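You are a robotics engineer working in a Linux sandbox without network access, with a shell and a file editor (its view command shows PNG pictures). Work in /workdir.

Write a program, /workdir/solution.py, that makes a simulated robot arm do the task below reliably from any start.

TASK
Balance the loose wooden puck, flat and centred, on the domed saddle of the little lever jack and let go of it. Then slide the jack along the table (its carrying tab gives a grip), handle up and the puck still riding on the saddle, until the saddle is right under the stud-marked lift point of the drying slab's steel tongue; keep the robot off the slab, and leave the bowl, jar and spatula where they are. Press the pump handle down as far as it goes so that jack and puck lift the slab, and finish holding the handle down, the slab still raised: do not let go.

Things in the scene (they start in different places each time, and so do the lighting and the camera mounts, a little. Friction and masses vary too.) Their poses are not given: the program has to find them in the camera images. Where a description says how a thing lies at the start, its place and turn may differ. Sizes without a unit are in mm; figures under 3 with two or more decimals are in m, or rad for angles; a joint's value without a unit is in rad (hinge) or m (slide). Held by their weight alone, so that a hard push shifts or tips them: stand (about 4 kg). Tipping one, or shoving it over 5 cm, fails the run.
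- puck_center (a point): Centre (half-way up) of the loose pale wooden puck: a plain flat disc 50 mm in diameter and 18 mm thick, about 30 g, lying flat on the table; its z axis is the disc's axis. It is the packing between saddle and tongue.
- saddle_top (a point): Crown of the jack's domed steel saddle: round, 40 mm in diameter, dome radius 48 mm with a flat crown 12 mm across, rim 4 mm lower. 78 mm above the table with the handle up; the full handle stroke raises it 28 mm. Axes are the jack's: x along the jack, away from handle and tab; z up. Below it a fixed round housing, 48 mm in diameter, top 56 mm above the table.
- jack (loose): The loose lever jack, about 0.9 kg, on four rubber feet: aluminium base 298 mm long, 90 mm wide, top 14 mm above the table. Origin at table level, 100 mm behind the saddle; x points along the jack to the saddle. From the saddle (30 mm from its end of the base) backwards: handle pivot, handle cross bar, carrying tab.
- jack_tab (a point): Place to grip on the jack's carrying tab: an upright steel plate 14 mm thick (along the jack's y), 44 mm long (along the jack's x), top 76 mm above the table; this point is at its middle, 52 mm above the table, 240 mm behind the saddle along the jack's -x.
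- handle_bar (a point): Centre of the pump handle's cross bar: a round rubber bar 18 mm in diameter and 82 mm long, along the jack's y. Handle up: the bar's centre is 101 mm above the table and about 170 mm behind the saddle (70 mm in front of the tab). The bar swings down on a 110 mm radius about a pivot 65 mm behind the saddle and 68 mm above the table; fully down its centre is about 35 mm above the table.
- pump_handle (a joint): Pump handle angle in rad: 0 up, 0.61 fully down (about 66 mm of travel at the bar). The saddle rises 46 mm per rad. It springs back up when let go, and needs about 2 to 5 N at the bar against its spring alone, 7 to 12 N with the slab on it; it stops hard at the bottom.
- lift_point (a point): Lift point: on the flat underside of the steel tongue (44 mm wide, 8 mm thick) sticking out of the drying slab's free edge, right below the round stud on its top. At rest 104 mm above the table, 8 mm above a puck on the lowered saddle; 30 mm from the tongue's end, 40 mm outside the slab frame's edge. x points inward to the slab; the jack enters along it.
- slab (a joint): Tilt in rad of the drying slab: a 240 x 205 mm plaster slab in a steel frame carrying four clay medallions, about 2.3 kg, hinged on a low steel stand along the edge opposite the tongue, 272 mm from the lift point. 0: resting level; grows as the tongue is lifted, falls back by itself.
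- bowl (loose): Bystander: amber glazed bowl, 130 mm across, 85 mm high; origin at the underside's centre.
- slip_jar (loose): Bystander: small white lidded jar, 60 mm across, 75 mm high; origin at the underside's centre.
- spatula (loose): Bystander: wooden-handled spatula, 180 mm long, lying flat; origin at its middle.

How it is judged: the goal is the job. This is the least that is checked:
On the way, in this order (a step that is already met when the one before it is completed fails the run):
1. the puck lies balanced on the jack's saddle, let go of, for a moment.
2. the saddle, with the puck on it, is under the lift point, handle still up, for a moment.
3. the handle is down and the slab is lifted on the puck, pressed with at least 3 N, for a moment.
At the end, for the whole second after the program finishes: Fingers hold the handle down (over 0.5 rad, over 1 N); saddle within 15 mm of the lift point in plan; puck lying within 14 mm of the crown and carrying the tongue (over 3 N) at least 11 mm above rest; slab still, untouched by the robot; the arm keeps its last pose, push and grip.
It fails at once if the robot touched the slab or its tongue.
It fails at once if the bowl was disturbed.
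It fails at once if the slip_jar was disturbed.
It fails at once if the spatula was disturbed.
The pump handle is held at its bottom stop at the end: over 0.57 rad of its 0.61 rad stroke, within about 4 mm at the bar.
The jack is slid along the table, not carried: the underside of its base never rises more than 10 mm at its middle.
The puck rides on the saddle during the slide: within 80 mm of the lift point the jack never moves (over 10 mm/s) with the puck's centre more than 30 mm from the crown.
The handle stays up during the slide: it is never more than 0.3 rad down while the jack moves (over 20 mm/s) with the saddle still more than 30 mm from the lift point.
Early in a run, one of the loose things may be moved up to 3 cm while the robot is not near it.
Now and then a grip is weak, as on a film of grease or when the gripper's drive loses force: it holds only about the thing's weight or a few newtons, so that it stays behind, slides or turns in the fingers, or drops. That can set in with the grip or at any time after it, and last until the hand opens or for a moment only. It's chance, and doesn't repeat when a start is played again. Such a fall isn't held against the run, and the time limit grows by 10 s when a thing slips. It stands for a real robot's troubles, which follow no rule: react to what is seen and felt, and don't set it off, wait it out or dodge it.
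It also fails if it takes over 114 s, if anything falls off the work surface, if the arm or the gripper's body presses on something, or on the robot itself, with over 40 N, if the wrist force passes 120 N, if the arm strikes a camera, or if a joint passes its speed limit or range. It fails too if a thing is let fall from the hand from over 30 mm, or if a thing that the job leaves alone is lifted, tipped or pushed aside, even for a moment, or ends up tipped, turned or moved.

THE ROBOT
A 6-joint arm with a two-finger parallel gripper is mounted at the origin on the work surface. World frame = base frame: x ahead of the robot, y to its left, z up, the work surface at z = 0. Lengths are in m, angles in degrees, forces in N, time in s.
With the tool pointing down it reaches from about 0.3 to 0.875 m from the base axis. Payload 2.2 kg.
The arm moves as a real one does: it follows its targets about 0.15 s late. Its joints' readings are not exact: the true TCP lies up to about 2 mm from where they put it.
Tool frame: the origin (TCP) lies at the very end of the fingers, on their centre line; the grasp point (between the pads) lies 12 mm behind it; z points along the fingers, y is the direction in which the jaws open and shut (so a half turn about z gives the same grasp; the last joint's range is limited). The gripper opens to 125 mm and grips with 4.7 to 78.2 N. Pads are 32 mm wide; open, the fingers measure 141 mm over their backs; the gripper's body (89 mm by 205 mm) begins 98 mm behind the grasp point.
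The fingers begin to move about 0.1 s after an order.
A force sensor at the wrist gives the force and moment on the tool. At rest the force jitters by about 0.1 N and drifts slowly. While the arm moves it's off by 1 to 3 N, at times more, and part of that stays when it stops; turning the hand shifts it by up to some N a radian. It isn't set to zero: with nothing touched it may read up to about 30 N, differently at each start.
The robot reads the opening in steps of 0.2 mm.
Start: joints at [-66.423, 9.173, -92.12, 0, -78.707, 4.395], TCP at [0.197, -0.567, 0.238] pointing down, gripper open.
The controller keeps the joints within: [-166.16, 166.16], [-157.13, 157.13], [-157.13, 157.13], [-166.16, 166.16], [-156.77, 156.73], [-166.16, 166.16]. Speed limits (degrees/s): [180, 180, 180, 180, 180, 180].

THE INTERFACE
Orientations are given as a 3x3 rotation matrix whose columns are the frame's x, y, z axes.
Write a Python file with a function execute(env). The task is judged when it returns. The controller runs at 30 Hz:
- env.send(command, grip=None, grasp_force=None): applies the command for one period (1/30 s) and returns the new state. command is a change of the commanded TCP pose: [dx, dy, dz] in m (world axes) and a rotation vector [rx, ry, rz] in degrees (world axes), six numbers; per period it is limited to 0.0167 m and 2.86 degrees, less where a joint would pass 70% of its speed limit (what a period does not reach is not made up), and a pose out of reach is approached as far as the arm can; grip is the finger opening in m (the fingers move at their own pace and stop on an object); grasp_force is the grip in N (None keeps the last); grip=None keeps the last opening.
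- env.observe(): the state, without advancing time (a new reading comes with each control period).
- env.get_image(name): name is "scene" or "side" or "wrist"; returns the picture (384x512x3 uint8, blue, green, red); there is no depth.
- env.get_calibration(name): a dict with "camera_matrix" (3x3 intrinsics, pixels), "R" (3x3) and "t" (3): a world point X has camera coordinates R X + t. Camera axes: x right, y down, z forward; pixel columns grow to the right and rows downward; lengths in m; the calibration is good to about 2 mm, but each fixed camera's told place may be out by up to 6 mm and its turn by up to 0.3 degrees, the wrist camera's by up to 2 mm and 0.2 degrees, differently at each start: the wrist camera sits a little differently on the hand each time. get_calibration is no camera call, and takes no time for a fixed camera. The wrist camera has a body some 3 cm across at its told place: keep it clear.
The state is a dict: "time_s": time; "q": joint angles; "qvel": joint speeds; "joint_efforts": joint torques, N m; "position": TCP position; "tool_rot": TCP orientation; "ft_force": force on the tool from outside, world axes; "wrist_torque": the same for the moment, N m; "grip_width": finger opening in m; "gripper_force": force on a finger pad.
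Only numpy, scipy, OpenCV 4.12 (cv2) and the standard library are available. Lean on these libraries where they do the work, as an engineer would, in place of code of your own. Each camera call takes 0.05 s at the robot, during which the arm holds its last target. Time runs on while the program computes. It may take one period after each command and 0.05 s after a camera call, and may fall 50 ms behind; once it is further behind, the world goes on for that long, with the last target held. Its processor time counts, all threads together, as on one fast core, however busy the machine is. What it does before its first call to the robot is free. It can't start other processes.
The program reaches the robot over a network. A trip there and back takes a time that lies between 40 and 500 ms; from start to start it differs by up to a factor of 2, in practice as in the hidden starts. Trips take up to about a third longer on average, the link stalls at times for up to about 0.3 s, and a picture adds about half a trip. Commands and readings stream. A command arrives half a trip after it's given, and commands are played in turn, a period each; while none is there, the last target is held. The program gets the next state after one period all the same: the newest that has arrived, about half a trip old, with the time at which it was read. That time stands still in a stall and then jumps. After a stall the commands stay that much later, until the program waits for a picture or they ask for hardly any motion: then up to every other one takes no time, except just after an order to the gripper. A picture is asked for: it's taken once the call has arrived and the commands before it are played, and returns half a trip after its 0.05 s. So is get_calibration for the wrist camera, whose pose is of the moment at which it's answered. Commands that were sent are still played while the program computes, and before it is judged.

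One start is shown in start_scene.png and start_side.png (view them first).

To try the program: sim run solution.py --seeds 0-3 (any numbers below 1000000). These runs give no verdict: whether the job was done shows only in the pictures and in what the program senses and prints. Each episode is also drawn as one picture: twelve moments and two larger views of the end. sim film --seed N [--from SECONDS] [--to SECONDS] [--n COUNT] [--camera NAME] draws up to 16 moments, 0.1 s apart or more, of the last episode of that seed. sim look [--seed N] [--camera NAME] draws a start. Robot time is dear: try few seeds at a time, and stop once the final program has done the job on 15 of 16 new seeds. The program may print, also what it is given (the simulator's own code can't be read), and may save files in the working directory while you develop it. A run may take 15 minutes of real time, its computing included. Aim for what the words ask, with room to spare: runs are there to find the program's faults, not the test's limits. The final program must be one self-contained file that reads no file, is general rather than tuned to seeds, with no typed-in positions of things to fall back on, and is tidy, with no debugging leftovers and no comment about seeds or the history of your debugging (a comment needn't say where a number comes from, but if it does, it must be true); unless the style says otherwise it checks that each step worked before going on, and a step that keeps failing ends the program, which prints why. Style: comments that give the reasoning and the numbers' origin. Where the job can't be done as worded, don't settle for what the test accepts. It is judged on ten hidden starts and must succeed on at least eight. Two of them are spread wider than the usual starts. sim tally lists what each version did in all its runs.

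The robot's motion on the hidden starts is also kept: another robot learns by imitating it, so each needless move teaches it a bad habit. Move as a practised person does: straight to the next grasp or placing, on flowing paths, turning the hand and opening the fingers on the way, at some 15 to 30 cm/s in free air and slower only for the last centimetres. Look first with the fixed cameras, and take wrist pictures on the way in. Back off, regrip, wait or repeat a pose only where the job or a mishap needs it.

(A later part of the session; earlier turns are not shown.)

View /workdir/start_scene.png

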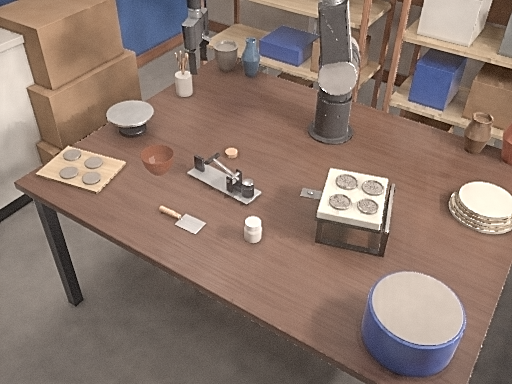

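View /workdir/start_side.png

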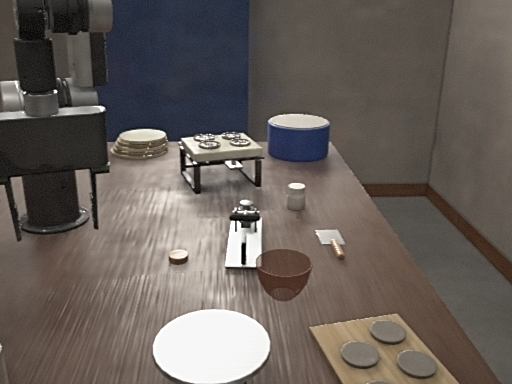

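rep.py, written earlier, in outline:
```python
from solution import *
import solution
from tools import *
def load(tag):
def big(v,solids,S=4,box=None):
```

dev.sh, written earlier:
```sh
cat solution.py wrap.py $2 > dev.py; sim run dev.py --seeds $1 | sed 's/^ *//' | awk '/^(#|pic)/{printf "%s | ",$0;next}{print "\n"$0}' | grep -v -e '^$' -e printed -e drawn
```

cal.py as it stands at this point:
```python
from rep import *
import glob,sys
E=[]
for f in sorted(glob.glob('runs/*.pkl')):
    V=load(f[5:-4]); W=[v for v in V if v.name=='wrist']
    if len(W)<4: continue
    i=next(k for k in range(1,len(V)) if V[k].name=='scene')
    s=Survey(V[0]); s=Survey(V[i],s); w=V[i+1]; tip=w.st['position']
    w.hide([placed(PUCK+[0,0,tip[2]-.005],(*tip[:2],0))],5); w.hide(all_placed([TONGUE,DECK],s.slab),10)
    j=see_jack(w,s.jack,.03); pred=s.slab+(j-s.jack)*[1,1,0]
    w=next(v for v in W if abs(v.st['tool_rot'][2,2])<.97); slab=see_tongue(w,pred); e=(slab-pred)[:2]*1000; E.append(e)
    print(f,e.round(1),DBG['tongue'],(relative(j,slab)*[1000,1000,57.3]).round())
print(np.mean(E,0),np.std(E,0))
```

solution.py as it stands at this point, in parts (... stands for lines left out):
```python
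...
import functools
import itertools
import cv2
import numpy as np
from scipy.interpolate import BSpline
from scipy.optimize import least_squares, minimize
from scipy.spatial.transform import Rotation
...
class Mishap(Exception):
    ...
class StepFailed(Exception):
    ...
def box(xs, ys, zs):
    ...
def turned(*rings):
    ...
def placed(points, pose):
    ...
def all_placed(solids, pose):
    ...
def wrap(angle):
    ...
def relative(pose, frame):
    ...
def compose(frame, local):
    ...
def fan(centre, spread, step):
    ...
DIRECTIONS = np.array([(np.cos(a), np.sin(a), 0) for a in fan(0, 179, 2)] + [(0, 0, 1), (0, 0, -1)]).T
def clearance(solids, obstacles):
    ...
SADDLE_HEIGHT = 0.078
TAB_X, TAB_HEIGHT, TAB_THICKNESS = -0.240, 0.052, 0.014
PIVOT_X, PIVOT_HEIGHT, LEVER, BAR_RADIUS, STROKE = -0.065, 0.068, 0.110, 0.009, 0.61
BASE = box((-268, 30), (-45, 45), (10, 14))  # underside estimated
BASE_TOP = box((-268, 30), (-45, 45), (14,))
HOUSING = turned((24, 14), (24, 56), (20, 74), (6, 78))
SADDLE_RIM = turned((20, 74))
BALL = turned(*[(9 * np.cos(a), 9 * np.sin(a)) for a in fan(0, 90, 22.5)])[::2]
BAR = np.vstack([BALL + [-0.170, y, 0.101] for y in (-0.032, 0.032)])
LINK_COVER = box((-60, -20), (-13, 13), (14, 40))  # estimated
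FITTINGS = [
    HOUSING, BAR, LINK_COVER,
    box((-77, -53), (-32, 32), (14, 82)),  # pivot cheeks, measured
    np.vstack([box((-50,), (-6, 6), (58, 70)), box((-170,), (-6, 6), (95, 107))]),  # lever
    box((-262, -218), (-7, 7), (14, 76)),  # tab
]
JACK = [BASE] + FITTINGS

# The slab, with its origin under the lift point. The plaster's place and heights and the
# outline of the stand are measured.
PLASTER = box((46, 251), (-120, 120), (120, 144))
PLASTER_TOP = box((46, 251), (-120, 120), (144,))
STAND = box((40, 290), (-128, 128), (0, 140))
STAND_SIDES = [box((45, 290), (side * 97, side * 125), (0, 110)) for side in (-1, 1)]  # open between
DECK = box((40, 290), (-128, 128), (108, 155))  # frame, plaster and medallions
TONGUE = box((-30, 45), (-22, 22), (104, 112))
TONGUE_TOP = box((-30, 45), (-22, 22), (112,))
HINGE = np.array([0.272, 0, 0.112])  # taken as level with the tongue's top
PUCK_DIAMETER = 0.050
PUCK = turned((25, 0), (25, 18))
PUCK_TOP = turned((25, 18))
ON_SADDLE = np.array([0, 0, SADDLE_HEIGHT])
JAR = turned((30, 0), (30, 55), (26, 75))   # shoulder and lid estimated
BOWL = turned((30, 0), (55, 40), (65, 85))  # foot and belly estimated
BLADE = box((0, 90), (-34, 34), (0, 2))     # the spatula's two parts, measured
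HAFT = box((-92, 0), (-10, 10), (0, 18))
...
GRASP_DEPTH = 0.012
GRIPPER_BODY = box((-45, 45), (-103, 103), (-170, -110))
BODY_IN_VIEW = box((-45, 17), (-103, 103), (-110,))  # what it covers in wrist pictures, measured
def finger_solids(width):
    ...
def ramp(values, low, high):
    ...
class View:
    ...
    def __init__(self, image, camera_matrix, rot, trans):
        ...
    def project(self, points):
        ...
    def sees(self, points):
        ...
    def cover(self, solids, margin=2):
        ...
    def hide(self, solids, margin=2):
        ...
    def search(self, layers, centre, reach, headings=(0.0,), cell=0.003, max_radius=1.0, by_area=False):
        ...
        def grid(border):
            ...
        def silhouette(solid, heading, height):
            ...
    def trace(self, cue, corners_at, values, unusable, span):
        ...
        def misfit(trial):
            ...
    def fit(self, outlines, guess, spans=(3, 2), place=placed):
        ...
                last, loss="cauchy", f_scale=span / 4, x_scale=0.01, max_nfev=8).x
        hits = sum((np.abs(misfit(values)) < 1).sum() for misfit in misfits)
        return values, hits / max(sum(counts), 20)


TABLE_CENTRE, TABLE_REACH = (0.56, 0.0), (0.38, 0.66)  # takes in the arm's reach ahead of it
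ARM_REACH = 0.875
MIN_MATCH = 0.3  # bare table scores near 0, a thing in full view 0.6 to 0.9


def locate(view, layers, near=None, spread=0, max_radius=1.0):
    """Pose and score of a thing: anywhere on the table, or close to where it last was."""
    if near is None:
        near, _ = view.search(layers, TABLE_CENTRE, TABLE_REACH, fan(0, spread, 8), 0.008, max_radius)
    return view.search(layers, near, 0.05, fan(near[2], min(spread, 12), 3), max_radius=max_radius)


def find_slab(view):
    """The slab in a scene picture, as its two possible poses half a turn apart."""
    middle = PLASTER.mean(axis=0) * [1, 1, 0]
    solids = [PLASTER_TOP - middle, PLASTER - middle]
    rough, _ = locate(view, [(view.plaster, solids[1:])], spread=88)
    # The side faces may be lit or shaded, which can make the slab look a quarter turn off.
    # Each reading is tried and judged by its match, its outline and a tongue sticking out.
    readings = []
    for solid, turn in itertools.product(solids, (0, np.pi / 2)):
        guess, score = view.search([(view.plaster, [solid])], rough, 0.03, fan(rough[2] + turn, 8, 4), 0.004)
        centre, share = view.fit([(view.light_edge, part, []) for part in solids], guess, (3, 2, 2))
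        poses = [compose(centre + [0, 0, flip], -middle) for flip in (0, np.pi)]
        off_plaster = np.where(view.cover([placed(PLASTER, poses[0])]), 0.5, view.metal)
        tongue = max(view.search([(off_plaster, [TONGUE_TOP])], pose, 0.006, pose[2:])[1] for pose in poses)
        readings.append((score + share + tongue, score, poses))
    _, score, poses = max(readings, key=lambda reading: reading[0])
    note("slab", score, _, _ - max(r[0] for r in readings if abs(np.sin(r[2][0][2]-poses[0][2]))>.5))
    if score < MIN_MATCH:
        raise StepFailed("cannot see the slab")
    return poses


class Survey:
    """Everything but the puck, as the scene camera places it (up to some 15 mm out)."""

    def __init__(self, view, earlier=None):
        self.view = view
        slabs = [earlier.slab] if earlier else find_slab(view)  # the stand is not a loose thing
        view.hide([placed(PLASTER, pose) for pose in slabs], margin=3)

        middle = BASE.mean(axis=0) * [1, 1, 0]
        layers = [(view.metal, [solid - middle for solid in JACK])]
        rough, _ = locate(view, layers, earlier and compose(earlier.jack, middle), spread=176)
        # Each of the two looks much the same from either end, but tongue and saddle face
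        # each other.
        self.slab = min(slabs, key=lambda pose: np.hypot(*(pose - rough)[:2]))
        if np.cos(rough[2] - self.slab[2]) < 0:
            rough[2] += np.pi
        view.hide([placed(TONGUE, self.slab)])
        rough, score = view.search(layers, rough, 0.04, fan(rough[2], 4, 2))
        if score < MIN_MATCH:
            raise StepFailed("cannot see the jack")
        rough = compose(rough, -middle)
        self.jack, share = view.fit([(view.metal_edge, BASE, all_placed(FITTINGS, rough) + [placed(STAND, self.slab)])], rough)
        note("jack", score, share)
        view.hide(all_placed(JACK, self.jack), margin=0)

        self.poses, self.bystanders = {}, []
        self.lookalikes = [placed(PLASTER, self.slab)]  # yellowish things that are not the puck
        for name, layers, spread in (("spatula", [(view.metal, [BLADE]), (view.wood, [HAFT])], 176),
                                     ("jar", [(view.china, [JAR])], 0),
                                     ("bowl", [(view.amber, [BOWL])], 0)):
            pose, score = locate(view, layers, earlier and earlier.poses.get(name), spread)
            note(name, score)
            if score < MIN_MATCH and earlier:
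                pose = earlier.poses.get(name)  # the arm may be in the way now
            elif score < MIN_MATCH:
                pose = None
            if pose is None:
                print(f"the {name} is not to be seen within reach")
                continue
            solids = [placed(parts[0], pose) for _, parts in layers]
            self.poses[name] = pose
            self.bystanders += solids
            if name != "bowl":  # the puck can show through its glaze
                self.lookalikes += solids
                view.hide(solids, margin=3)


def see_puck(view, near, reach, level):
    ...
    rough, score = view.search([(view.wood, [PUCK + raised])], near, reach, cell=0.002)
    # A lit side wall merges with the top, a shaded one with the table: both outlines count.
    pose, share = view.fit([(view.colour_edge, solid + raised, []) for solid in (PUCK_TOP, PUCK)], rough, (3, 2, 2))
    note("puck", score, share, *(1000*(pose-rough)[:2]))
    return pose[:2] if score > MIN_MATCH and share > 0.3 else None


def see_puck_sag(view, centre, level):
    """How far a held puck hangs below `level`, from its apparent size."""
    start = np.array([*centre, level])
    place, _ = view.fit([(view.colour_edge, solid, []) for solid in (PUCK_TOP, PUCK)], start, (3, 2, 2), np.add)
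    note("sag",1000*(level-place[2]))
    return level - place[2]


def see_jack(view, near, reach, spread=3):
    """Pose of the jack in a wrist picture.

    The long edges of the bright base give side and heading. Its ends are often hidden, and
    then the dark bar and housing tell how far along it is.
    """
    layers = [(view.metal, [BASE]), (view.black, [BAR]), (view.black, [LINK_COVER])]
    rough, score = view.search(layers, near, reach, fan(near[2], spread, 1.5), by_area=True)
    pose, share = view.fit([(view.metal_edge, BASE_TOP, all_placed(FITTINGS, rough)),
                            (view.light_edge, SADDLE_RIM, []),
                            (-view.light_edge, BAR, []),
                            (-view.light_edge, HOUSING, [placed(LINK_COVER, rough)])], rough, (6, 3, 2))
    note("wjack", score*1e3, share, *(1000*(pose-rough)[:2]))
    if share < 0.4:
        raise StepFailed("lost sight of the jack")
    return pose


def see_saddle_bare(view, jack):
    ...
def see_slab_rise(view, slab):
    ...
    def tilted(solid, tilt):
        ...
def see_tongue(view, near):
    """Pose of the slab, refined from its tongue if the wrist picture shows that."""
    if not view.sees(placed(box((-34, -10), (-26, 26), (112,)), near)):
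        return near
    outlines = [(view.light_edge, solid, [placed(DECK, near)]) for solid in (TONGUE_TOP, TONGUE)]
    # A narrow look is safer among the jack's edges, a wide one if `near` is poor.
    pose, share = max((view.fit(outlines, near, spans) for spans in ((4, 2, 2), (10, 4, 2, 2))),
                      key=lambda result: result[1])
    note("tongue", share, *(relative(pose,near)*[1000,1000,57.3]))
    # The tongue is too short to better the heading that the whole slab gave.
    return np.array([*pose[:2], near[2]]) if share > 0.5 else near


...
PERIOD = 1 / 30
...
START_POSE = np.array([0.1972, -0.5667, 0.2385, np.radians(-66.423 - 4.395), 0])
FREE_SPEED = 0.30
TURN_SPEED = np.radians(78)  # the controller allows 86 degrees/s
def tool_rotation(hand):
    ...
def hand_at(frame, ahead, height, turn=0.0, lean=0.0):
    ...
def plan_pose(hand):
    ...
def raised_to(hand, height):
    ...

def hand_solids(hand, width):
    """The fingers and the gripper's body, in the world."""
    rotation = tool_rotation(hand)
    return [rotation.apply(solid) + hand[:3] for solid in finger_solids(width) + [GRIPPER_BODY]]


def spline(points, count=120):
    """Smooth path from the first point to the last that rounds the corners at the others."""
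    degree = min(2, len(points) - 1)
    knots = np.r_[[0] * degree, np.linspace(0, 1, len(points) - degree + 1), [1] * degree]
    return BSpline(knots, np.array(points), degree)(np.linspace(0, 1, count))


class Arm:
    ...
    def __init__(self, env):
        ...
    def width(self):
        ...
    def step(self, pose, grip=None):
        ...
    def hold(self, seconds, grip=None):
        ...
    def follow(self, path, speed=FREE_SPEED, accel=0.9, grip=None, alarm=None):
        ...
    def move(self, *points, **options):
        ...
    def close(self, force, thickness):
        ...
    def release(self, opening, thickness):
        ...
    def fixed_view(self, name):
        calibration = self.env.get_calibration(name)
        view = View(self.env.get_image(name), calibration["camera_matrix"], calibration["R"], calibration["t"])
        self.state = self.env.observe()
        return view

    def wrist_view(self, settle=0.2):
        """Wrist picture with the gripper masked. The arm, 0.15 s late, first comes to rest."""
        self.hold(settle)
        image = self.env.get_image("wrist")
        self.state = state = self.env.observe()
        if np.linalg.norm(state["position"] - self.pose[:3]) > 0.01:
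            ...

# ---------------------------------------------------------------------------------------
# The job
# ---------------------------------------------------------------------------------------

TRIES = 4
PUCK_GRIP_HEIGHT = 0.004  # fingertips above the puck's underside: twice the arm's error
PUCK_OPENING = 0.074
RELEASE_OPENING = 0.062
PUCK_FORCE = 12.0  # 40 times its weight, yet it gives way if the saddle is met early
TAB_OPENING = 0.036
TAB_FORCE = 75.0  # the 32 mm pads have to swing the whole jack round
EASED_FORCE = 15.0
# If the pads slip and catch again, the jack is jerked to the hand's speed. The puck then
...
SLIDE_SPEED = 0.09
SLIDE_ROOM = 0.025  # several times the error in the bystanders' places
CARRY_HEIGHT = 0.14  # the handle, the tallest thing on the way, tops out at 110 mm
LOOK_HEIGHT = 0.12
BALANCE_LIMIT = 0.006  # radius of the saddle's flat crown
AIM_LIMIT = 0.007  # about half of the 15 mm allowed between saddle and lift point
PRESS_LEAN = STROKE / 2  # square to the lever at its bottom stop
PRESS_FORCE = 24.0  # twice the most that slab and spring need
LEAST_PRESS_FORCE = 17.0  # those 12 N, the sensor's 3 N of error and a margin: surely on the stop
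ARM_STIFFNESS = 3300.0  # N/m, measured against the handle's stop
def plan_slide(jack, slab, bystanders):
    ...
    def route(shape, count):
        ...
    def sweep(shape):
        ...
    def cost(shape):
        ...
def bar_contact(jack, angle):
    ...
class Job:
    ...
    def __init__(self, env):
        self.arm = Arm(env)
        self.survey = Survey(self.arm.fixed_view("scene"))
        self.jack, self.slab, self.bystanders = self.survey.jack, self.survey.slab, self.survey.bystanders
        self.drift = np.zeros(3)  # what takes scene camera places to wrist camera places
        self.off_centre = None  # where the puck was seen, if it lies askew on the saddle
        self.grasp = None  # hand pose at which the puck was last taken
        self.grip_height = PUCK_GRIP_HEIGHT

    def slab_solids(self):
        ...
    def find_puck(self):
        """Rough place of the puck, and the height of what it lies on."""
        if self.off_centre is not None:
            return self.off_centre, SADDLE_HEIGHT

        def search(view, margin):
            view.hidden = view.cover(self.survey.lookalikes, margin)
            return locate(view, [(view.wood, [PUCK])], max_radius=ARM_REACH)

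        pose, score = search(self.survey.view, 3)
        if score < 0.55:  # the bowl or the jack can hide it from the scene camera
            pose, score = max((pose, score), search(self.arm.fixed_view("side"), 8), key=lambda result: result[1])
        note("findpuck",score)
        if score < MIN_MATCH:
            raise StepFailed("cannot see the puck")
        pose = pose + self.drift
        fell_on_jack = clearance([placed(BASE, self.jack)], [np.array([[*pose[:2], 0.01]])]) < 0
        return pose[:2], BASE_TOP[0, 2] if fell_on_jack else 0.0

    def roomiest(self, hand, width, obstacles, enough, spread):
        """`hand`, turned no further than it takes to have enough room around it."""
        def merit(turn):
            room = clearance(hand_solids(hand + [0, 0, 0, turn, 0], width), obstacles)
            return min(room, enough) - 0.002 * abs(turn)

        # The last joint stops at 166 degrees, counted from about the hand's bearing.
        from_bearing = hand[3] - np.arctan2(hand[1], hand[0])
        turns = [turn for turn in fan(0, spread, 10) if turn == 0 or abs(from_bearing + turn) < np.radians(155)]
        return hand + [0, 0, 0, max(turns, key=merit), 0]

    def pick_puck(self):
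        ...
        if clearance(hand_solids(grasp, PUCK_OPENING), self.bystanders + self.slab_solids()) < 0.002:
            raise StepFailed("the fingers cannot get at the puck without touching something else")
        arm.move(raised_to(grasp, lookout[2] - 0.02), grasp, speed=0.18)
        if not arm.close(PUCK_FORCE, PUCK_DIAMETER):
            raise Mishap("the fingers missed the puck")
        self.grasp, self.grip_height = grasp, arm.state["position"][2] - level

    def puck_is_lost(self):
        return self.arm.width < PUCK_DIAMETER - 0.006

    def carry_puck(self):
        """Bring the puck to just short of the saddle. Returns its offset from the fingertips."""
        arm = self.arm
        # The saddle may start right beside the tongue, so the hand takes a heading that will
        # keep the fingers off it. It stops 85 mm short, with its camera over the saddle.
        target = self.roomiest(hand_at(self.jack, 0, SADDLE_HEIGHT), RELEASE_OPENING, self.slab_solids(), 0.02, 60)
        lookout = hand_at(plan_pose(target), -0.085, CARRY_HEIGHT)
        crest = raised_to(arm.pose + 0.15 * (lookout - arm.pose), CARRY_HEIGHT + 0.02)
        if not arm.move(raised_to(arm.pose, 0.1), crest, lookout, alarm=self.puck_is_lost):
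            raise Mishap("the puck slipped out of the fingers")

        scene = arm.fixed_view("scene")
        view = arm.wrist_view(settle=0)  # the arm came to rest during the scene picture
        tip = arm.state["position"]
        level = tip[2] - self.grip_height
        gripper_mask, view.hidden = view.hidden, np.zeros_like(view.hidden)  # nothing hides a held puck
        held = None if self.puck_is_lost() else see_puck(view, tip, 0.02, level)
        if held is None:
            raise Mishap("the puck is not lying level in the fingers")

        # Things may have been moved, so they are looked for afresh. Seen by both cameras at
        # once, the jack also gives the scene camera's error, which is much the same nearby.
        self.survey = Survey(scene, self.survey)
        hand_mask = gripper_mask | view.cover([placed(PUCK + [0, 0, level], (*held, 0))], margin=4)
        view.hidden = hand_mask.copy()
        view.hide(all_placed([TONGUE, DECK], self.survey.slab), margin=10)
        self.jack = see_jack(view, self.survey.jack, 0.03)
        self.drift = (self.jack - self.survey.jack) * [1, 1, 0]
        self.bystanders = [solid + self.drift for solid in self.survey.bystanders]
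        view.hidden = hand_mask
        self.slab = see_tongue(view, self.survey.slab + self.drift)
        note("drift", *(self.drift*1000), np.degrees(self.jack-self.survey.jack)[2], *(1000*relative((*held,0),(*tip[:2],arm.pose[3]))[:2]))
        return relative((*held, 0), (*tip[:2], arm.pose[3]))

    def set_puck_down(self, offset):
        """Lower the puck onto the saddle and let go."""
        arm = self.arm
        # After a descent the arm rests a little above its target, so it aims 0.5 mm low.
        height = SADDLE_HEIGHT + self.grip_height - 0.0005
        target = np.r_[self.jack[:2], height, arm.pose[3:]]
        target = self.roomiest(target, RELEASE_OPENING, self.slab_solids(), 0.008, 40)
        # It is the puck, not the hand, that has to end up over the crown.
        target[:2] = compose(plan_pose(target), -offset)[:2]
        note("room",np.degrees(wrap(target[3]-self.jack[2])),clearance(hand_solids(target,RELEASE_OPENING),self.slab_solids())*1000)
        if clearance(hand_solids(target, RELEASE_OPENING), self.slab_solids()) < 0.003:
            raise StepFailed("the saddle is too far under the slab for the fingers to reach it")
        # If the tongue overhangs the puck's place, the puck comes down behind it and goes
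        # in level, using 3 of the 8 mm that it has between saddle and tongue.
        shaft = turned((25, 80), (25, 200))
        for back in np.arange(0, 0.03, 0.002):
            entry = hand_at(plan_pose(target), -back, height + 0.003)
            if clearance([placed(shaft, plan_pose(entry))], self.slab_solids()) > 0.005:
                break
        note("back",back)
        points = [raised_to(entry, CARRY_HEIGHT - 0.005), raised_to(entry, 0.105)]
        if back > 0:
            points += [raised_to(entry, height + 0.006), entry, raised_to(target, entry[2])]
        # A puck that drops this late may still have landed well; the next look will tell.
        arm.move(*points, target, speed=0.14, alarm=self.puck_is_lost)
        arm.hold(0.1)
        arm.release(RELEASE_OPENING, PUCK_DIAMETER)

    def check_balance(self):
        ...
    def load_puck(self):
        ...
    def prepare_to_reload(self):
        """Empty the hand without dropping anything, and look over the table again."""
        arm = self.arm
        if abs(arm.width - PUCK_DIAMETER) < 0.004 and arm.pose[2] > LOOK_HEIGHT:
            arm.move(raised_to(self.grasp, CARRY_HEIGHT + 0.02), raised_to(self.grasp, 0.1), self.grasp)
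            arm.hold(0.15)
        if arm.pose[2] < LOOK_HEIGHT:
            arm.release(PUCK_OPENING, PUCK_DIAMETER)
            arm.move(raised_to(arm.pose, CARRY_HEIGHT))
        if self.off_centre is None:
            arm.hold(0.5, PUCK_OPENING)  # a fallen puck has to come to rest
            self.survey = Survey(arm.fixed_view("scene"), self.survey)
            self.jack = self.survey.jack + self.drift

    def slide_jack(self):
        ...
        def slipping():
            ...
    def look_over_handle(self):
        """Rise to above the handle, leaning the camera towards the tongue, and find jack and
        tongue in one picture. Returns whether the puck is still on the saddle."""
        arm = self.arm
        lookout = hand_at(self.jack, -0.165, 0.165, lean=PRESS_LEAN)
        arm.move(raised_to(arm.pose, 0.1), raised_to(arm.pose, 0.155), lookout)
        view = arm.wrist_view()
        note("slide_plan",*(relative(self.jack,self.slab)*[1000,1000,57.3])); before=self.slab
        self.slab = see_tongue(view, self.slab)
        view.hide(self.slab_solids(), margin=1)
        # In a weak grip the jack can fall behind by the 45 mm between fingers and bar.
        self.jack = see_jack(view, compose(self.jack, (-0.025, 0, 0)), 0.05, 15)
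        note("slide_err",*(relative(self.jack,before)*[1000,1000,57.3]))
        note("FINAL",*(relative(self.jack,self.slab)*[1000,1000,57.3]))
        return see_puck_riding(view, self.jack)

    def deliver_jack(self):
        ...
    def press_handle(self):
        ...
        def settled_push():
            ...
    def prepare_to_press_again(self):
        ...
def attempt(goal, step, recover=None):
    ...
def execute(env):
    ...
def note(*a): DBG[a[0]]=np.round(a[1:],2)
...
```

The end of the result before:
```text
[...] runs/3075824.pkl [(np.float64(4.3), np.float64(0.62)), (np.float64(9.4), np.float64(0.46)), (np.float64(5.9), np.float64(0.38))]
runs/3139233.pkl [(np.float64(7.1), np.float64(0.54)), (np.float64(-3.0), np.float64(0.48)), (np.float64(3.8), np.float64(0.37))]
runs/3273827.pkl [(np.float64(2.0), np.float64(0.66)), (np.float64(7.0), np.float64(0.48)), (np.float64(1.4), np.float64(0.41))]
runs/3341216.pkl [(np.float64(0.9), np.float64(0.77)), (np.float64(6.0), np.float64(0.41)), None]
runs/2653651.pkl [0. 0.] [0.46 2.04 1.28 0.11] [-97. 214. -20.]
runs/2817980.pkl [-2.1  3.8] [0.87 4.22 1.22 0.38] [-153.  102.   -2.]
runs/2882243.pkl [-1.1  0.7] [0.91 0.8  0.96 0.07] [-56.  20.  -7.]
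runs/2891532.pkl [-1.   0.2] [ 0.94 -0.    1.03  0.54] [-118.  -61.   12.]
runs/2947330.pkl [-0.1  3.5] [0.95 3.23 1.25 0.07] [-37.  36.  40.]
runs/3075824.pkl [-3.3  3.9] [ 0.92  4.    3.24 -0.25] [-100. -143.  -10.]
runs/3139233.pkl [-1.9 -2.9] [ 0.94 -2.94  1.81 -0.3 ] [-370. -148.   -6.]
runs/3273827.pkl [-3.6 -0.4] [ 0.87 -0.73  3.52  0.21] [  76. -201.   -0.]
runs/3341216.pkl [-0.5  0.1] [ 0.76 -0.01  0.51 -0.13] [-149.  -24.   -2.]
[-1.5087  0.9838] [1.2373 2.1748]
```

```bash
cd /workdir; python3 - <<'E'
s=open('solution.py').read()
a=s.index("def see_puck_sag"); b=s.index("def see_jack(")
s=s[:a]+s[b:]
s=s.replace("(120, 144))","(119, 143))").replace("(144,))","(143,))")
a=s.index("    def roomiest"); b=s.index("    def puck_is_lost")
s=s[:a]+'''    def adopt(self, survey, drift):
        """Take the places of things from a survey, corrected for the scene camera's error."""
        self.survey, self.drift = survey, np.array([*drift[:2], 0])
        self.jack, self.slab = survey.jack + self.drift, survey.slab + self.drift
        self.bystanders = [solid + self.drift for solid in survey.bystanders]

    def room_for_grasp(self, hand):
        """Room around the open hand. Brushing the jack is no failure, so that counts as 8 mm."""
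        solids = hand_solids(hand, PUCK_OPENING)
        return min(clearance(solids, self.bystanders + all_placed([STAND, TONGUE], self.slab)),
                   max(clearance(solids, all_placed(JACK, self.jack)), 0) + 0.008)

    def room_for_release(self, hand):
        return clearance(hand_solids(hand, RELEASE_OPENING), self.slab_solids())

    def pick_puck(self):
        """Fetch the puck."""
        arm = self.arm
        rough, level = self.find_puck()
        self.off_centre = None
        # A round puck can be taken at any heading, so the hand turns half-way to the jack's.
        heading = (arm.pose[3] + hand_at(self.jack, 0, 0)[3]) / 2
        grasp = roomiest(hand_at((*rough, heading), 0, level + PUCK_GRIP_HEIGHT), self.room_for_grasp, 0.04, 90)
        lookout = raised_to(grasp, max(LOOK_HEIGHT, level + 0.06))
        arm.move(raised_to((arm.pose + 3 * grasp) / 4, CARRY_HEIGHT + 0.03), lookout, grip=PUCK_OPENING)

        scene, view = arm.scene_and_wrist_views()
        # 60 mm takes in the fixed cameras' error and a puck that was moved meanwhile.
        centre = see_puck(view, rough, 0.06, level)
        if centre is None:
            raise Mishap("the puck is not lying flat where it seemed to be")
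        grasp[:2] = centre
        if level == 0 and self.room_for_grasp(grasp) < 0.08:
            # A neighbour may have been moved too. The puck, seen by both cameras at once,
            # gives the scene camera's error.
            survey = Survey(scene, self.survey)
            scene.hidden[:] = 0
            seen, score = scene.search([(scene.wood, [PUCK])], centre, 0.025, cell=0.001)
            note("puckdrift",score,*(1000*(centre-seen[:2])))
            self.adopt(survey, centre - seen[:2] if score > CLEAR_MATCH else self.drift)
        grasp = roomiest(grasp, self.room_for_grasp, 0.025, 90)
        note("grasproom",1000*self.room_for_grasp(grasp),np.degrees(grasp[3]-lookout[3]))
        if self.room_for_grasp(grasp) < 0.002:
            raise StepFailed("the fingers cannot get at the puck without touching something else")
        if level == 0 and clearance(hand_solids(grasp, PUCK_OPENING), [placed(BASE, self.jack)]) < 0.001:
            grasp[2] = 0.010  # a finger that meets the base then only leans on it with 4 mm of give
        arm.move(raised_to(grasp, lookout[2] - 0.02), grasp, speed=0.18)
        if not arm.close(PUCK_FORCE, PUCK_DIAMETER):
            raise Mishap("the fingers missed the puck")
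        self.grasp = grasp
        self.grip_height = min(arm.state["position"][2], grasp[2] + 0.002) - level

'''+s[b:]
s=s.replace("self.roomiest(hand_at(self.jack, 0, SADDLE_HEIGHT), RELEASE_OPENING, self.slab_solids(), 0.02, 60)","roomiest(hand_at(self.jack, 0, SADDLE_HEIGHT), self.room_for_release, 0.02, 70)")
s=s.replace("self.roomiest(target, RELEASE_OPENING, self.slab_solids(), 0.008, 40)","roomiest(target, self.room_for_release, 0.01, 40)")
s=s.replace("if clearance(hand_solids(target, RELEASE_OPENING), self.slab_solids()) < 0.003:","if self.room_for_release(target) < 0.003:")
s=s.replace('''        scene = arm.fixed_view("scene")
        view = arm.wrist_view(settle=0)  # the arm came to rest during the scene picture
''','''        scene, view = arm.scene_and_wrist_views()
''')
a=s.index("        self.survey = Survey(scene, self.survey)\n        hand_mask"); b=s.index('        note("drift"')
s=s[:a]+'''        survey = Survey(scene, self.survey)
        hand_mask = gripper_mask | view.cover([placed(PUCK + [0, 0, level], (*held, 0))], margin=4)
        view.hidden = hand_mask | view.cover(all_placed([TONGUE, DECK], survey.slab + self.drift), margin=10)
        jack = see_jack(view, survey.jack, 0.03)
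        self.adopt(survey, jack - survey.jack)
        view.hidden = hand_mask
        self.jack, self.slab = jack, see_tongue(view, self.slab)
'''+s[b:]
s=s.replace('''        self.survey = Survey(self.arm.fixed_view("scene"))
        self.jack, self.slab, self.bystanders = self.survey.jack, self.survey.slab, self.survey.bystanders
        self.drift = np.zeros(3)  # what takes scene camera places to wrist camera places
''','''        self.adopt(Survey(self.arm.fixed_view("scene")), drift=(0, 0))
''')
s=s.replace('''            self.survey = Survey(arm.fixed_view("scene"), self.survey)
            self.jack = self.survey.jack + self.drift
''','''            self.adopt(Survey(arm.fixed_view("scene"), self.survey, self.jack), self.drift)
''')
s=s.replace('''    def __init__(self, view, earlier=None):
''','''    def __init__(self, view, earlier=None, jack=None):
        """Things are looked for where an `earlier` survey had them, the jack at `jack`."""
''').replace('''        rough, _ = locate(view, layers, earlier and compose(earlier.jack, middle), spread=176)
''','''        rough, _ = locate(view, layers, earlier and compose(jack, middle), spread=176)
''').replace("Survey(scene, self.survey)","Survey(scene, self.survey, self.jack)")
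s=s.replace("if score < 0.55:","if score < CLEAR_MATCH:").replace("MIN_MATCH = 0.3  # bare table scores near 0, a thing in full view 0.6 to 0.9","MIN_MATCH, CLEAR_MATCH = 0.3, 0.55  # bare table scores near 0, a thing in full view 0.6 to 0.9")
s=s.replace('''def spline(''','''def roomiest(hand, room_at, enough, spread):
    """`hand`, turned by up to `spread` degrees, but no further than it takes for enough room."""
    def merit(turn):
        return min(room_at(hand + [0, 0, 0, turn, 0]), enough) - 0.002 * abs(turn)

    if room_at(hand) >= enough:
        return hand
    # The last joint stops at 166 degrees, counted from about the hand's bearing.
    from_bearing = hand[3] - np.arctan2(hand[1], hand[0])
    turns = [turn for turn in fan(0, spread, 10) if abs(from_bearing + turn) < np.radians(155)]
    return hand + [0, 0, 0, max(turns, key=merit, default=0), 0]


def spline(''',1)
s=s.replace('''        return view


# ----''','''        return view

    def scene_and_wrist_views(self):
        """Both pictures of one moment; the arm settles while the first is on its way."""
        self.hold(0.1)
        return self.fixed_view("scene"), self.wrist_view(settle=0)


# ----''')
s=s.replace("PUCK_OPENING = 0.074","PUCK_OPENING = 0.066")
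s=s.replace("return see_puck_riding(view, self.jack)","return not see_saddle_bare(view, self.jack)").replace("Returns whether the puck is still on the saddle.","Returns False if the puck is seen to be gone.")
open('solution.py','w').write(s)
E
sed -i 's/s=Survey(V\[i\],s)/s=Survey(V[i],s,s.jack)/' cal.py t7.py; cat > t11.py <<'E'
from rep import *
V=load(2653651); i=3; s=Survey(V[0]); s=Survey(V[i],s,s.jack); w=V[-1]; pred=s.slab+[.0052,0,0]
o=[]
for cue in (w.light_edge,w.colour_edge,w.metal_edge):
    p,sh=w.fit([(cue,x,[placed(DECK,pred)]) for x in (TONGUE_TOP,TONGUE)],pred,(4,2,2)); print(relative(p,pred),sh)
    o.append(big(w,all_placed([TONGUE_TOP,TONGUE,DECK],p),5,(0,120,230,350)))
cv2.imwrite('m.png',np.hstack(o))
E
python3 t11.py
```

View /workdir/m.png

```text
[0.0021 0.0003 0.0044] 0.4444444444444444
[0.0019 0.0003 0.0024] 0.49361702127659574
[0.0023 0.0002 0.0008] 0.44206008583690987
```

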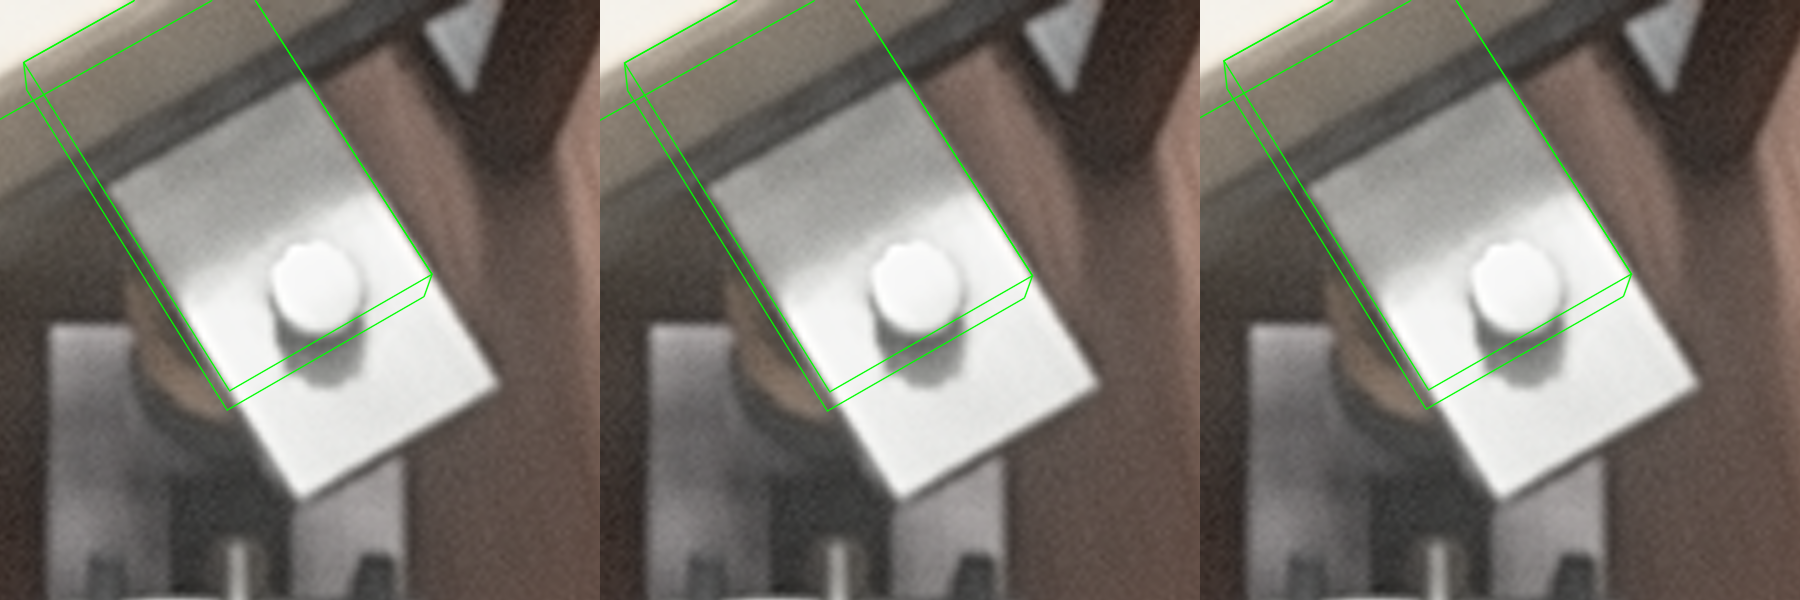

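```bash
cd /workdir; cat > t12.py <<'E'
from rep import *
import glob
V=load(2653651); s=Survey(V[0]); o=[big(V[k],all_placed([TONGUE_TOP,PLASTER_TOP],s.slab)+[placed(BASE,s.jack)],3,(130,290,200,440)) for k in (0,3)]
cv2.imwrite('m.png',np.hstack(o))
for f in sorted(glob.glob('runs/*.pkl')):
    V=load(f[5:-4]); i=next(k for k in range(1,len(V)) if V[k].name=='scene'); a=Survey(V[0]); b=Survey(V[i]); print(f,((b.slab-a.slab)*[1e3,1e3,57]).round(1),((b.jack-a.jack)*[1e3,1e3,57]).round(1),[((b.poses[k]-a.poses[k])[:2]*1e3).round() for k in a.poses if k in b.poses])
E
python3 t12.py
```

View /workdir/m.png

```text
runs/2653651.pkl [  8.1 -22.3  -0.1] [-0.2 -0.1 -0. ] [array([1., 0.]), array([-3.,  0.]), array([0., 0.])]
runs/2817980.pkl [-0.2 -0.  -0. ] [-0.2  0.6 -0. ] [array([0., 0.]), array([0., 0.]), array([0., 0.])]
runs/2882243.pkl [0.1 0.  0. ] [ 0.3 -0.1 -0.1] [array([0., 0.]), array([0., 0.]), array([0., 1.])]
runs/2891532.pkl [-0.1  0.1 -0. ] [ 0.2  0.1 -0.1] [array([0., 0.]), array([0., 0.]), array([ 0., -4.])]
runs/2947330.pkl [-0.1  0.  -0. ] [-0.2  0.3  0. ] [array([0., 0.]), array([0., 0.]), array([0., 0.])]
runs/3075824.pkl [0.3 0.2 0. ] [ 9.  27.1  0.1] [array([0., 2.]), array([ 0., -3.]), array([0., 0.])]
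runs/3139233.pkl [ 0.1 -0.1  0. ] [ -5.1 -23.5  -0.2] [array([0., 0.]), array([0., 0.]), array([-1.,  0.])]
runs/3273827.pkl [ 0.1 -0.4  0. ] [-0.1 -0.  -0.1] [array([1., 0.]), array([0., 0.]), array([0., 0.])]
runs/3341216.pkl [ 0.2  0.2 -0. ] [-17.8 -15.2   0.2] [array([0., 0.]), array([0., 3.]), array([0., 0.])]
```

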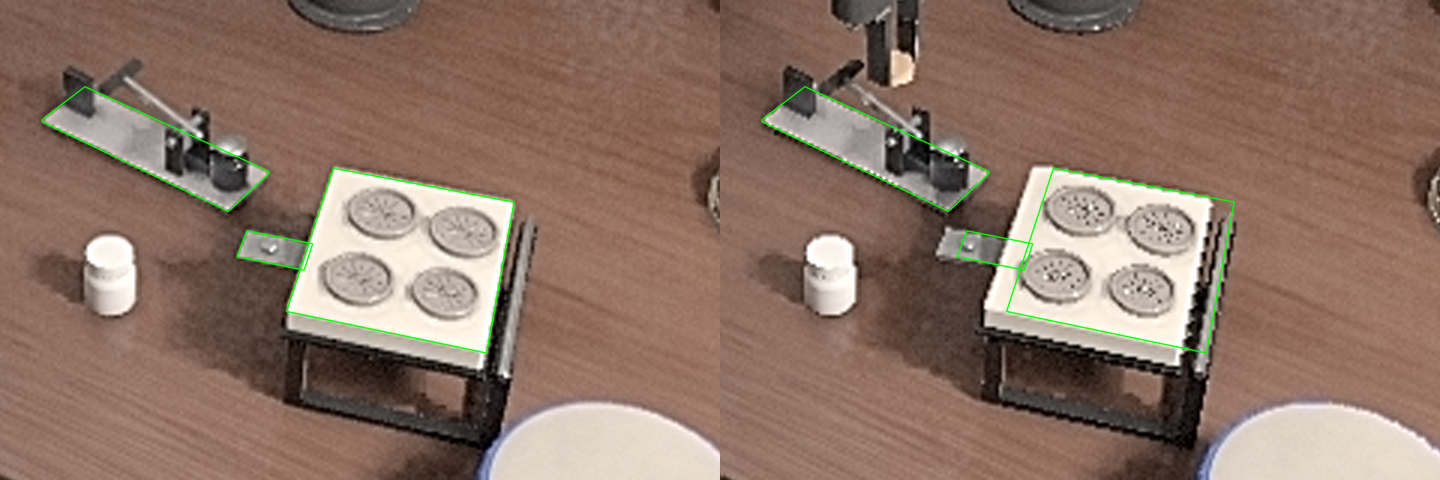

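```bash
cd /workdir; python3 - <<'E'
s=open('solution.py').read()
a=s.index("def find_slab"); b=s.index("class Survey")
s=s[:a]+'''def find_slab(view, near=None):
    """The slab in a scene picture, as its two possible poses half a turn apart."""
    middle = PLASTER.mean(axis=0) * [1, 1, 0]
    solids = [PLASTER_TOP - middle, PLASTER - middle]
    if near is None:
        rough, _ = locate(view, [(view.plaster, solids[1:])], spread=88)
    else:
        rough = compose(near, middle)
    # The side faces may be lit or shaded, which can even make the slab look a quarter turn
    # off. Each reading is tried and judged by its match, its outline and a tongue sticking out.
    readings = []
    for solid, turn in itertools.product(solids, (0, np.pi / 2) if near is None else (0,)):
        guess, score = view.search([(view.plaster, [solid])], rough, 0.05, fan(rough[2] + turn, 8, 4), 0.004)
        centre, share = view.fit([(view.light_edge, part, []) for part in solids], guess, (3, 2, 2))
        poses = [compose(centre + [0, 0, flip], -middle) for flip in (0, np.pi)]
        off_plaster = np.where(view.cover([placed(PLASTER, poses[0])]), 0.5, view.metal)
        tongue = max(view.search([(off_plaster, [TONGUE_TOP])], pose, 0.006, pose[2:])[1] for pose in poses)
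        readings.append((score + share + tongue, score, share, poses))
    _, score, share, poses = max(readings, key=lambda reading: reading[0])
    note("slab", score, share, *(poses[0][:2]*1000))
    if score < MIN_MATCH:
        raise StepFailed("cannot see the slab")
    return poses


'''+s[b:]
s=s.replace("slabs = [earlier.slab] if earlier else find_slab(view)  # the stand is not a loose thing","slabs = find_slab(view, earlier and earlier.slab)")
s=s.replace('''    """Pose of the slab, refined from its tongue if the wrist picture shows that."""''','''    """Pose of the slab from its tongue in a wrist picture, or None if that is not `near`."""''')
s=s.replace('''(112,)), near)):
        return near''','''(112,)), near)):
        return None''')
s=s.replace('''    # The tongue is too short to better the heading that the whole slab gave.
    return np.array([*pose[:2], near[2]]) if share > 0.5 else near
''','''    # The tongue is too short to better the heading that the whole slab gave. With only its
    # sides matched, the share stays near 0.5.
    return np.array([*pose[:2], near[2]]) if share > 0.65 else None
''')
s=s.replace('''        self.jack, self.slab = jack, see_tongue(view, self.slab)
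''','''        self.jack = jack
        self.refine_slab(view)
''')
s=s.replace('''    def room_for_grasp(''','''    def resurvey(self):
        self.adopt(Survey(self.arm.fixed_view("scene"), self.survey, self.jack), self.drift)

    def refine_slab(self, view):
        """Place the slab by its tongue, if this wrist picture shows it; tells whether it did."""
        pose = see_tongue(view, self.slab)
        if pose is not None:
            self.slab = pose
        return pose is not None

    def room_for_grasp(''',1)
s=s.replace('''            self.adopt(Survey(arm.fixed_view("scene"), self.survey, self.jack), self.drift)
''','''            self.resurvey()
''')
s=s.replace('''        self.slab = see_tongue(view, self.slab)
''','''        if not self.refine_slab(view):  # the jack stopped far short, or the stand has been moved
            self.resurvey()
            self.refine_slab(view)
''')
s=s.replace('''        scene, view = arm.scene_and_wrist_views()
        # 60 mm''','''        # A neighbour close enough to matter if it was moved calls for a new scene picture.
        crowded = level == 0 and self.room_for_grasp(grasp) < 0.07
        scene, view = arm.scene_and_wrist_views() if crowded else (None, arm.wrist_view())
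        # 60 mm''').replace('''        if level == 0 and self.room_for_grasp(grasp) < 0.08:
            # A neighbour may have been moved too. The puck, seen by both cameras at once,
            # gives the scene camera's error.
''','''        if crowded:
            # The puck, seen by both cameras at once, gives the scene camera's error.
''')
s=s.replace('''all_placed([TONGUE, DECK], survey.slab + self.drift), margin=10)''','''all_placed([TONGUE, DECK], survey.slab + self.drift), margin=12)''')
s=s.replace('''        note("jack", score, share)''','''        note("jack", score, share,*(self.jack[:2]*1000))''').replace("            note(name, score)\n","")
open('solution.py','w').write(s)
E
bash dev.sh 134,139,6,214
```

```text
seed 134: ran (22.14 s, 0.42 s of it while the program computed)
peaks (forces smoothed over 0.04 s; joint_speed as a share of its limit): {'wrist_N': 34.95, 'joint_speed': 0.34}
pic scene 0.425 | # slab 0.90 1.00 579.84 496.76 | # jack 0.78 1.00 475.21 61.38 | pic side 0.8667 | # findpuck 0.57 | pic scene 3.3417 | pic wrist 3.6833 | # puck 0.93 0.86 -0.22 -0.95 | # slab 0.89 0.99 664.78 187.55 | # jack 0.78 1.00 474.79 61.39 | # puckdrift 0.19 7.00 -1.00 | # grasproom 29.00 0.00 | pic scene 7.9167 | pic wrist 8.2333 | # puck 0.88 0.65 -0.78 0.38 | # slab 0.89 0.99 664.68 187.53 | # jack 0.75 1.00 474.83 61.54 | # wjack 2.03 0.75 -0.20 -0.15 | # drift 5.80 -0.15 0.00 -0.02 0.31 0.81 | # room 0.12 88.82 | # back 0.00 | pic wrist 11.525 | # puck 0.92 0.73 -1.37 -1.14 | # wjack 3.19 0.94 -0.06 2.20 | # balance -0.27 -0.72 | # plan 25.01 -0.01 0.08 0.12 -0.64 | pic wrist 18.2417 | # slide_plan 0.00 0.00 -36.73 | # tongue 0.68 1.60 3.67 0.08 | # wjack 3.40 0.79 1.01 -1.79 | # slide_err -0.37 2.48 -36.87 | # FINAL -1.97 -1.19 -36.87 | # riding 0.12 0.05 | # push0 33.50 | # push 33.50 -2.31 | pic scene 20.75 | 
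holding the handle down with 33 N, slab raised by 21 mm
tag 2653651
seed 139: ran (22.76 s, 0.38 s of it while the program computed)
peaks (forces smoothed over 0.04 s; joint_speed as a share of its limit): {'wrist_N': 61.16, 'joint_speed': 0.33}
pic scene 0.375 | # slab 0.84 0.87 436.76 270.27 | # jack 0.78 1.00 576.95 -83.41 | # findpuck 0.72 | pic scene 2.6833 | pic wrist 3.0 | # puck 0.94 0.92 1.43 0.80 | # slab 0.84 0.88 436.86 270.27 | # jack 0.77 1.00 572.38 -106.92 | # puckdrift 0.56 18.00 11.00 | # grasproom 9.89 0.00 | pic scene 6.7667 | pic wrist 7.0417 | # puck 0.85 0.63 -0.59 1.21 | # slab 0.84 0.77 436.90 270.16 | # jack 0.76 1.00 572.21 -106.90 | # wjack 1.84 0.88 -0.86 1.60 | # drift 11.14 1.60 0.00 0.51 1.10 0.77 | # room -0.51 287.88 | # back 0.00 | pic wrist 10.1583 | # puck 0.95 0.74 -0.59 -0.69 | # wjack 3.18 0.89 0.13 0.55 | # balance -0.05 -1.29 | # plan -4.98 0.00 0.00 0.00 0.00 | pic wrist 18.95 | # slide_plan 0.00 0.00 0.00 | # tongue 0.90 -2.23 0.43 -0.11 | # wjack 3.38 0.90 -0.10 0.57 | # slide_err 2.55 1.01 0.13 | # FINAL 4.78 0.58 0.13 | # riding 0.03 0.00 | # push0 33.69 | # push 33.69 -3.38 | pic scene 21.3833 | 
holding the handle down with 34 N, slab raised by 26 mm
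tag 3139233
seed 6: ran (19.91 s, 0.37 s of it while the program computed)
peaks (forces smoothed over 0.04 s; joint_speed as a share of its limit): {'wrist_N': 25.16, 'joint_speed': 0.28}
pic scene 0.4 | # slab 0.82 0.96 593.22 170.67 | # jack 0.65 1.00 580.24 113.45 | # findpuck 0.74 | pic wrist 2.75 | # puck 0.94 0.86 -0.10 0.78 | # grasproom 87.20 0.00 | pic scene 6.9833 | pic wrist 7.2833 | # puck 0.85 0.56 -1.20 -0.71 | # slab 0.80 0.95 593.18 170.63 | # jack 0.62 1.00 580.51 113.42 | # wjack 1.99 0.87 -1.73 0.95 | # tongue 0.78 1.29 -0.52 0.66 | # drift -4.73 -2.05 0.00 -0.00 -0.56 -0.91 | # room -9.92 19.31 | # back 0.01 | pic wrist 10.6167 | # puck 0.88 0.89 -0.16 1.29 | # wjack 3.26 0.86 -0.22 0.45 | # balance 1.83 -0.06 | # plan 54.11 0.00 0.00 0.00 0.00 | pic wrist 16.0083 | # slide_plan 0.00 0.00 0.00 | # tongue 0.95 0.10 0.15 -0.36 | # wjack 3.19 0.82 0.63 -1.67 | # slide_err 0.43 -0.91 0.20 | # FINAL 0.33 -1.06 0.20 | # riding 0.06 0.00 | # push0 23.59 | # push 23.59 -1.85 | pic scene 18.525 | 
holding the handle down with 24 N, slab raised by 21 mm
tag 2882243
seed 214: ran (10.12 s, 0.35 s of it while the program computed)
peaks (forces smoothed over 0.04 s; joint_speed as a share of its limit): {'wrist_N': 3.99, 'joint_speed': 0.21}
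pic scene 0.55 | # slab 0.82 0.89 420.34 439.46 | # jack 0.78 1.00 520.72 128.63 | # findpuck 0.81 | pic scene 3.3167 | pic wrist 3.7833 | # puck 0.94 0.89 0.02 -0.09 | # slab 0.83 0.98 465.76 146.03 | # jack 0.71 1.00 495.90 140.99 | # puckdrift 0.82 5.00 4.00 | # grasproom 47.95 0.00 | pic scene 8.1583 | pic wrist 8.575 | # puck 0.63 0.42 1.68 -0.41 | # slab 0.82 0.97 465.56 146.23 | # jack 0.70 1.00 496.36 141.32 | # wjack 2.26 0.90 2.38 1.04 | # tongue 0.90 1.07 0.96 -0.29 | # drift 2.38 1.04 0.00 0.32 1.64 -0.52 | # room -90.23 0.71 | 
stopped: the saddle is too far under the slab for the fingers to reach it
tag 2757668
4 run
```

```bash
cd /workdir; cat > t13.py <<'E'
from rep import *
V=load(2757668); s=Survey(V[0]); s=Survey(V[3],s,s.jack); d=np.array([.00238,.00104,0]); j=s.jack+d; slab=see_tongue(V[4],s.slab+d); print(relative(j,slab)*[1e3,1e3,57.3])
for op in (.062,.056):
  print([(int(t),round(1e3*clearance(hand_solids(hand_at(j,0,.083,np.radians(t)),op),all_placed([TONGUE,DECK],slab)))) for t in range(-150,91,10)])
cv2.imwrite('m.png',np.hstack([big(V[4],all_placed([TONGUE_TOP],slab)+[placed(PUCK+ON_SADDLE,j)],2),big(V[2],[],2)]))
E
python3 t13.py
```

View /workdir/m.png

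```text
[-10.9827 -30.2193 -24.9598]
[(-150, -23), (-140, -25), (-130, -21), (-120, -14), (-110, -9), (-100, -3), (-90, 2), (-80, 1), (-70, -5), (-60, -11), (-50, -17), (-40, -23), (-30, -27), (-20, -29), (-10, -29), (0, -29), (10, -27), (20, -23), (30, -23), (40, -25), (50, -21), (60, -14), (70, -9), (80, -3), (90, 2)]
[(-150, -26), (-140, -27), (-130, -22), (-120, -16), (-110, -11), (-100, -5), (-90, 0), (-80, 0), (-70, -5), (-60, -11), (-50, -17), (-40, -22), (-30, -26), (-20, -29), (-10, -29), (0, -29), (10, -29), (20, -26), (30, -26), (40, -27), (50, -22), (60, -16), (70, -11), (80, -5), (90, 0)]
```

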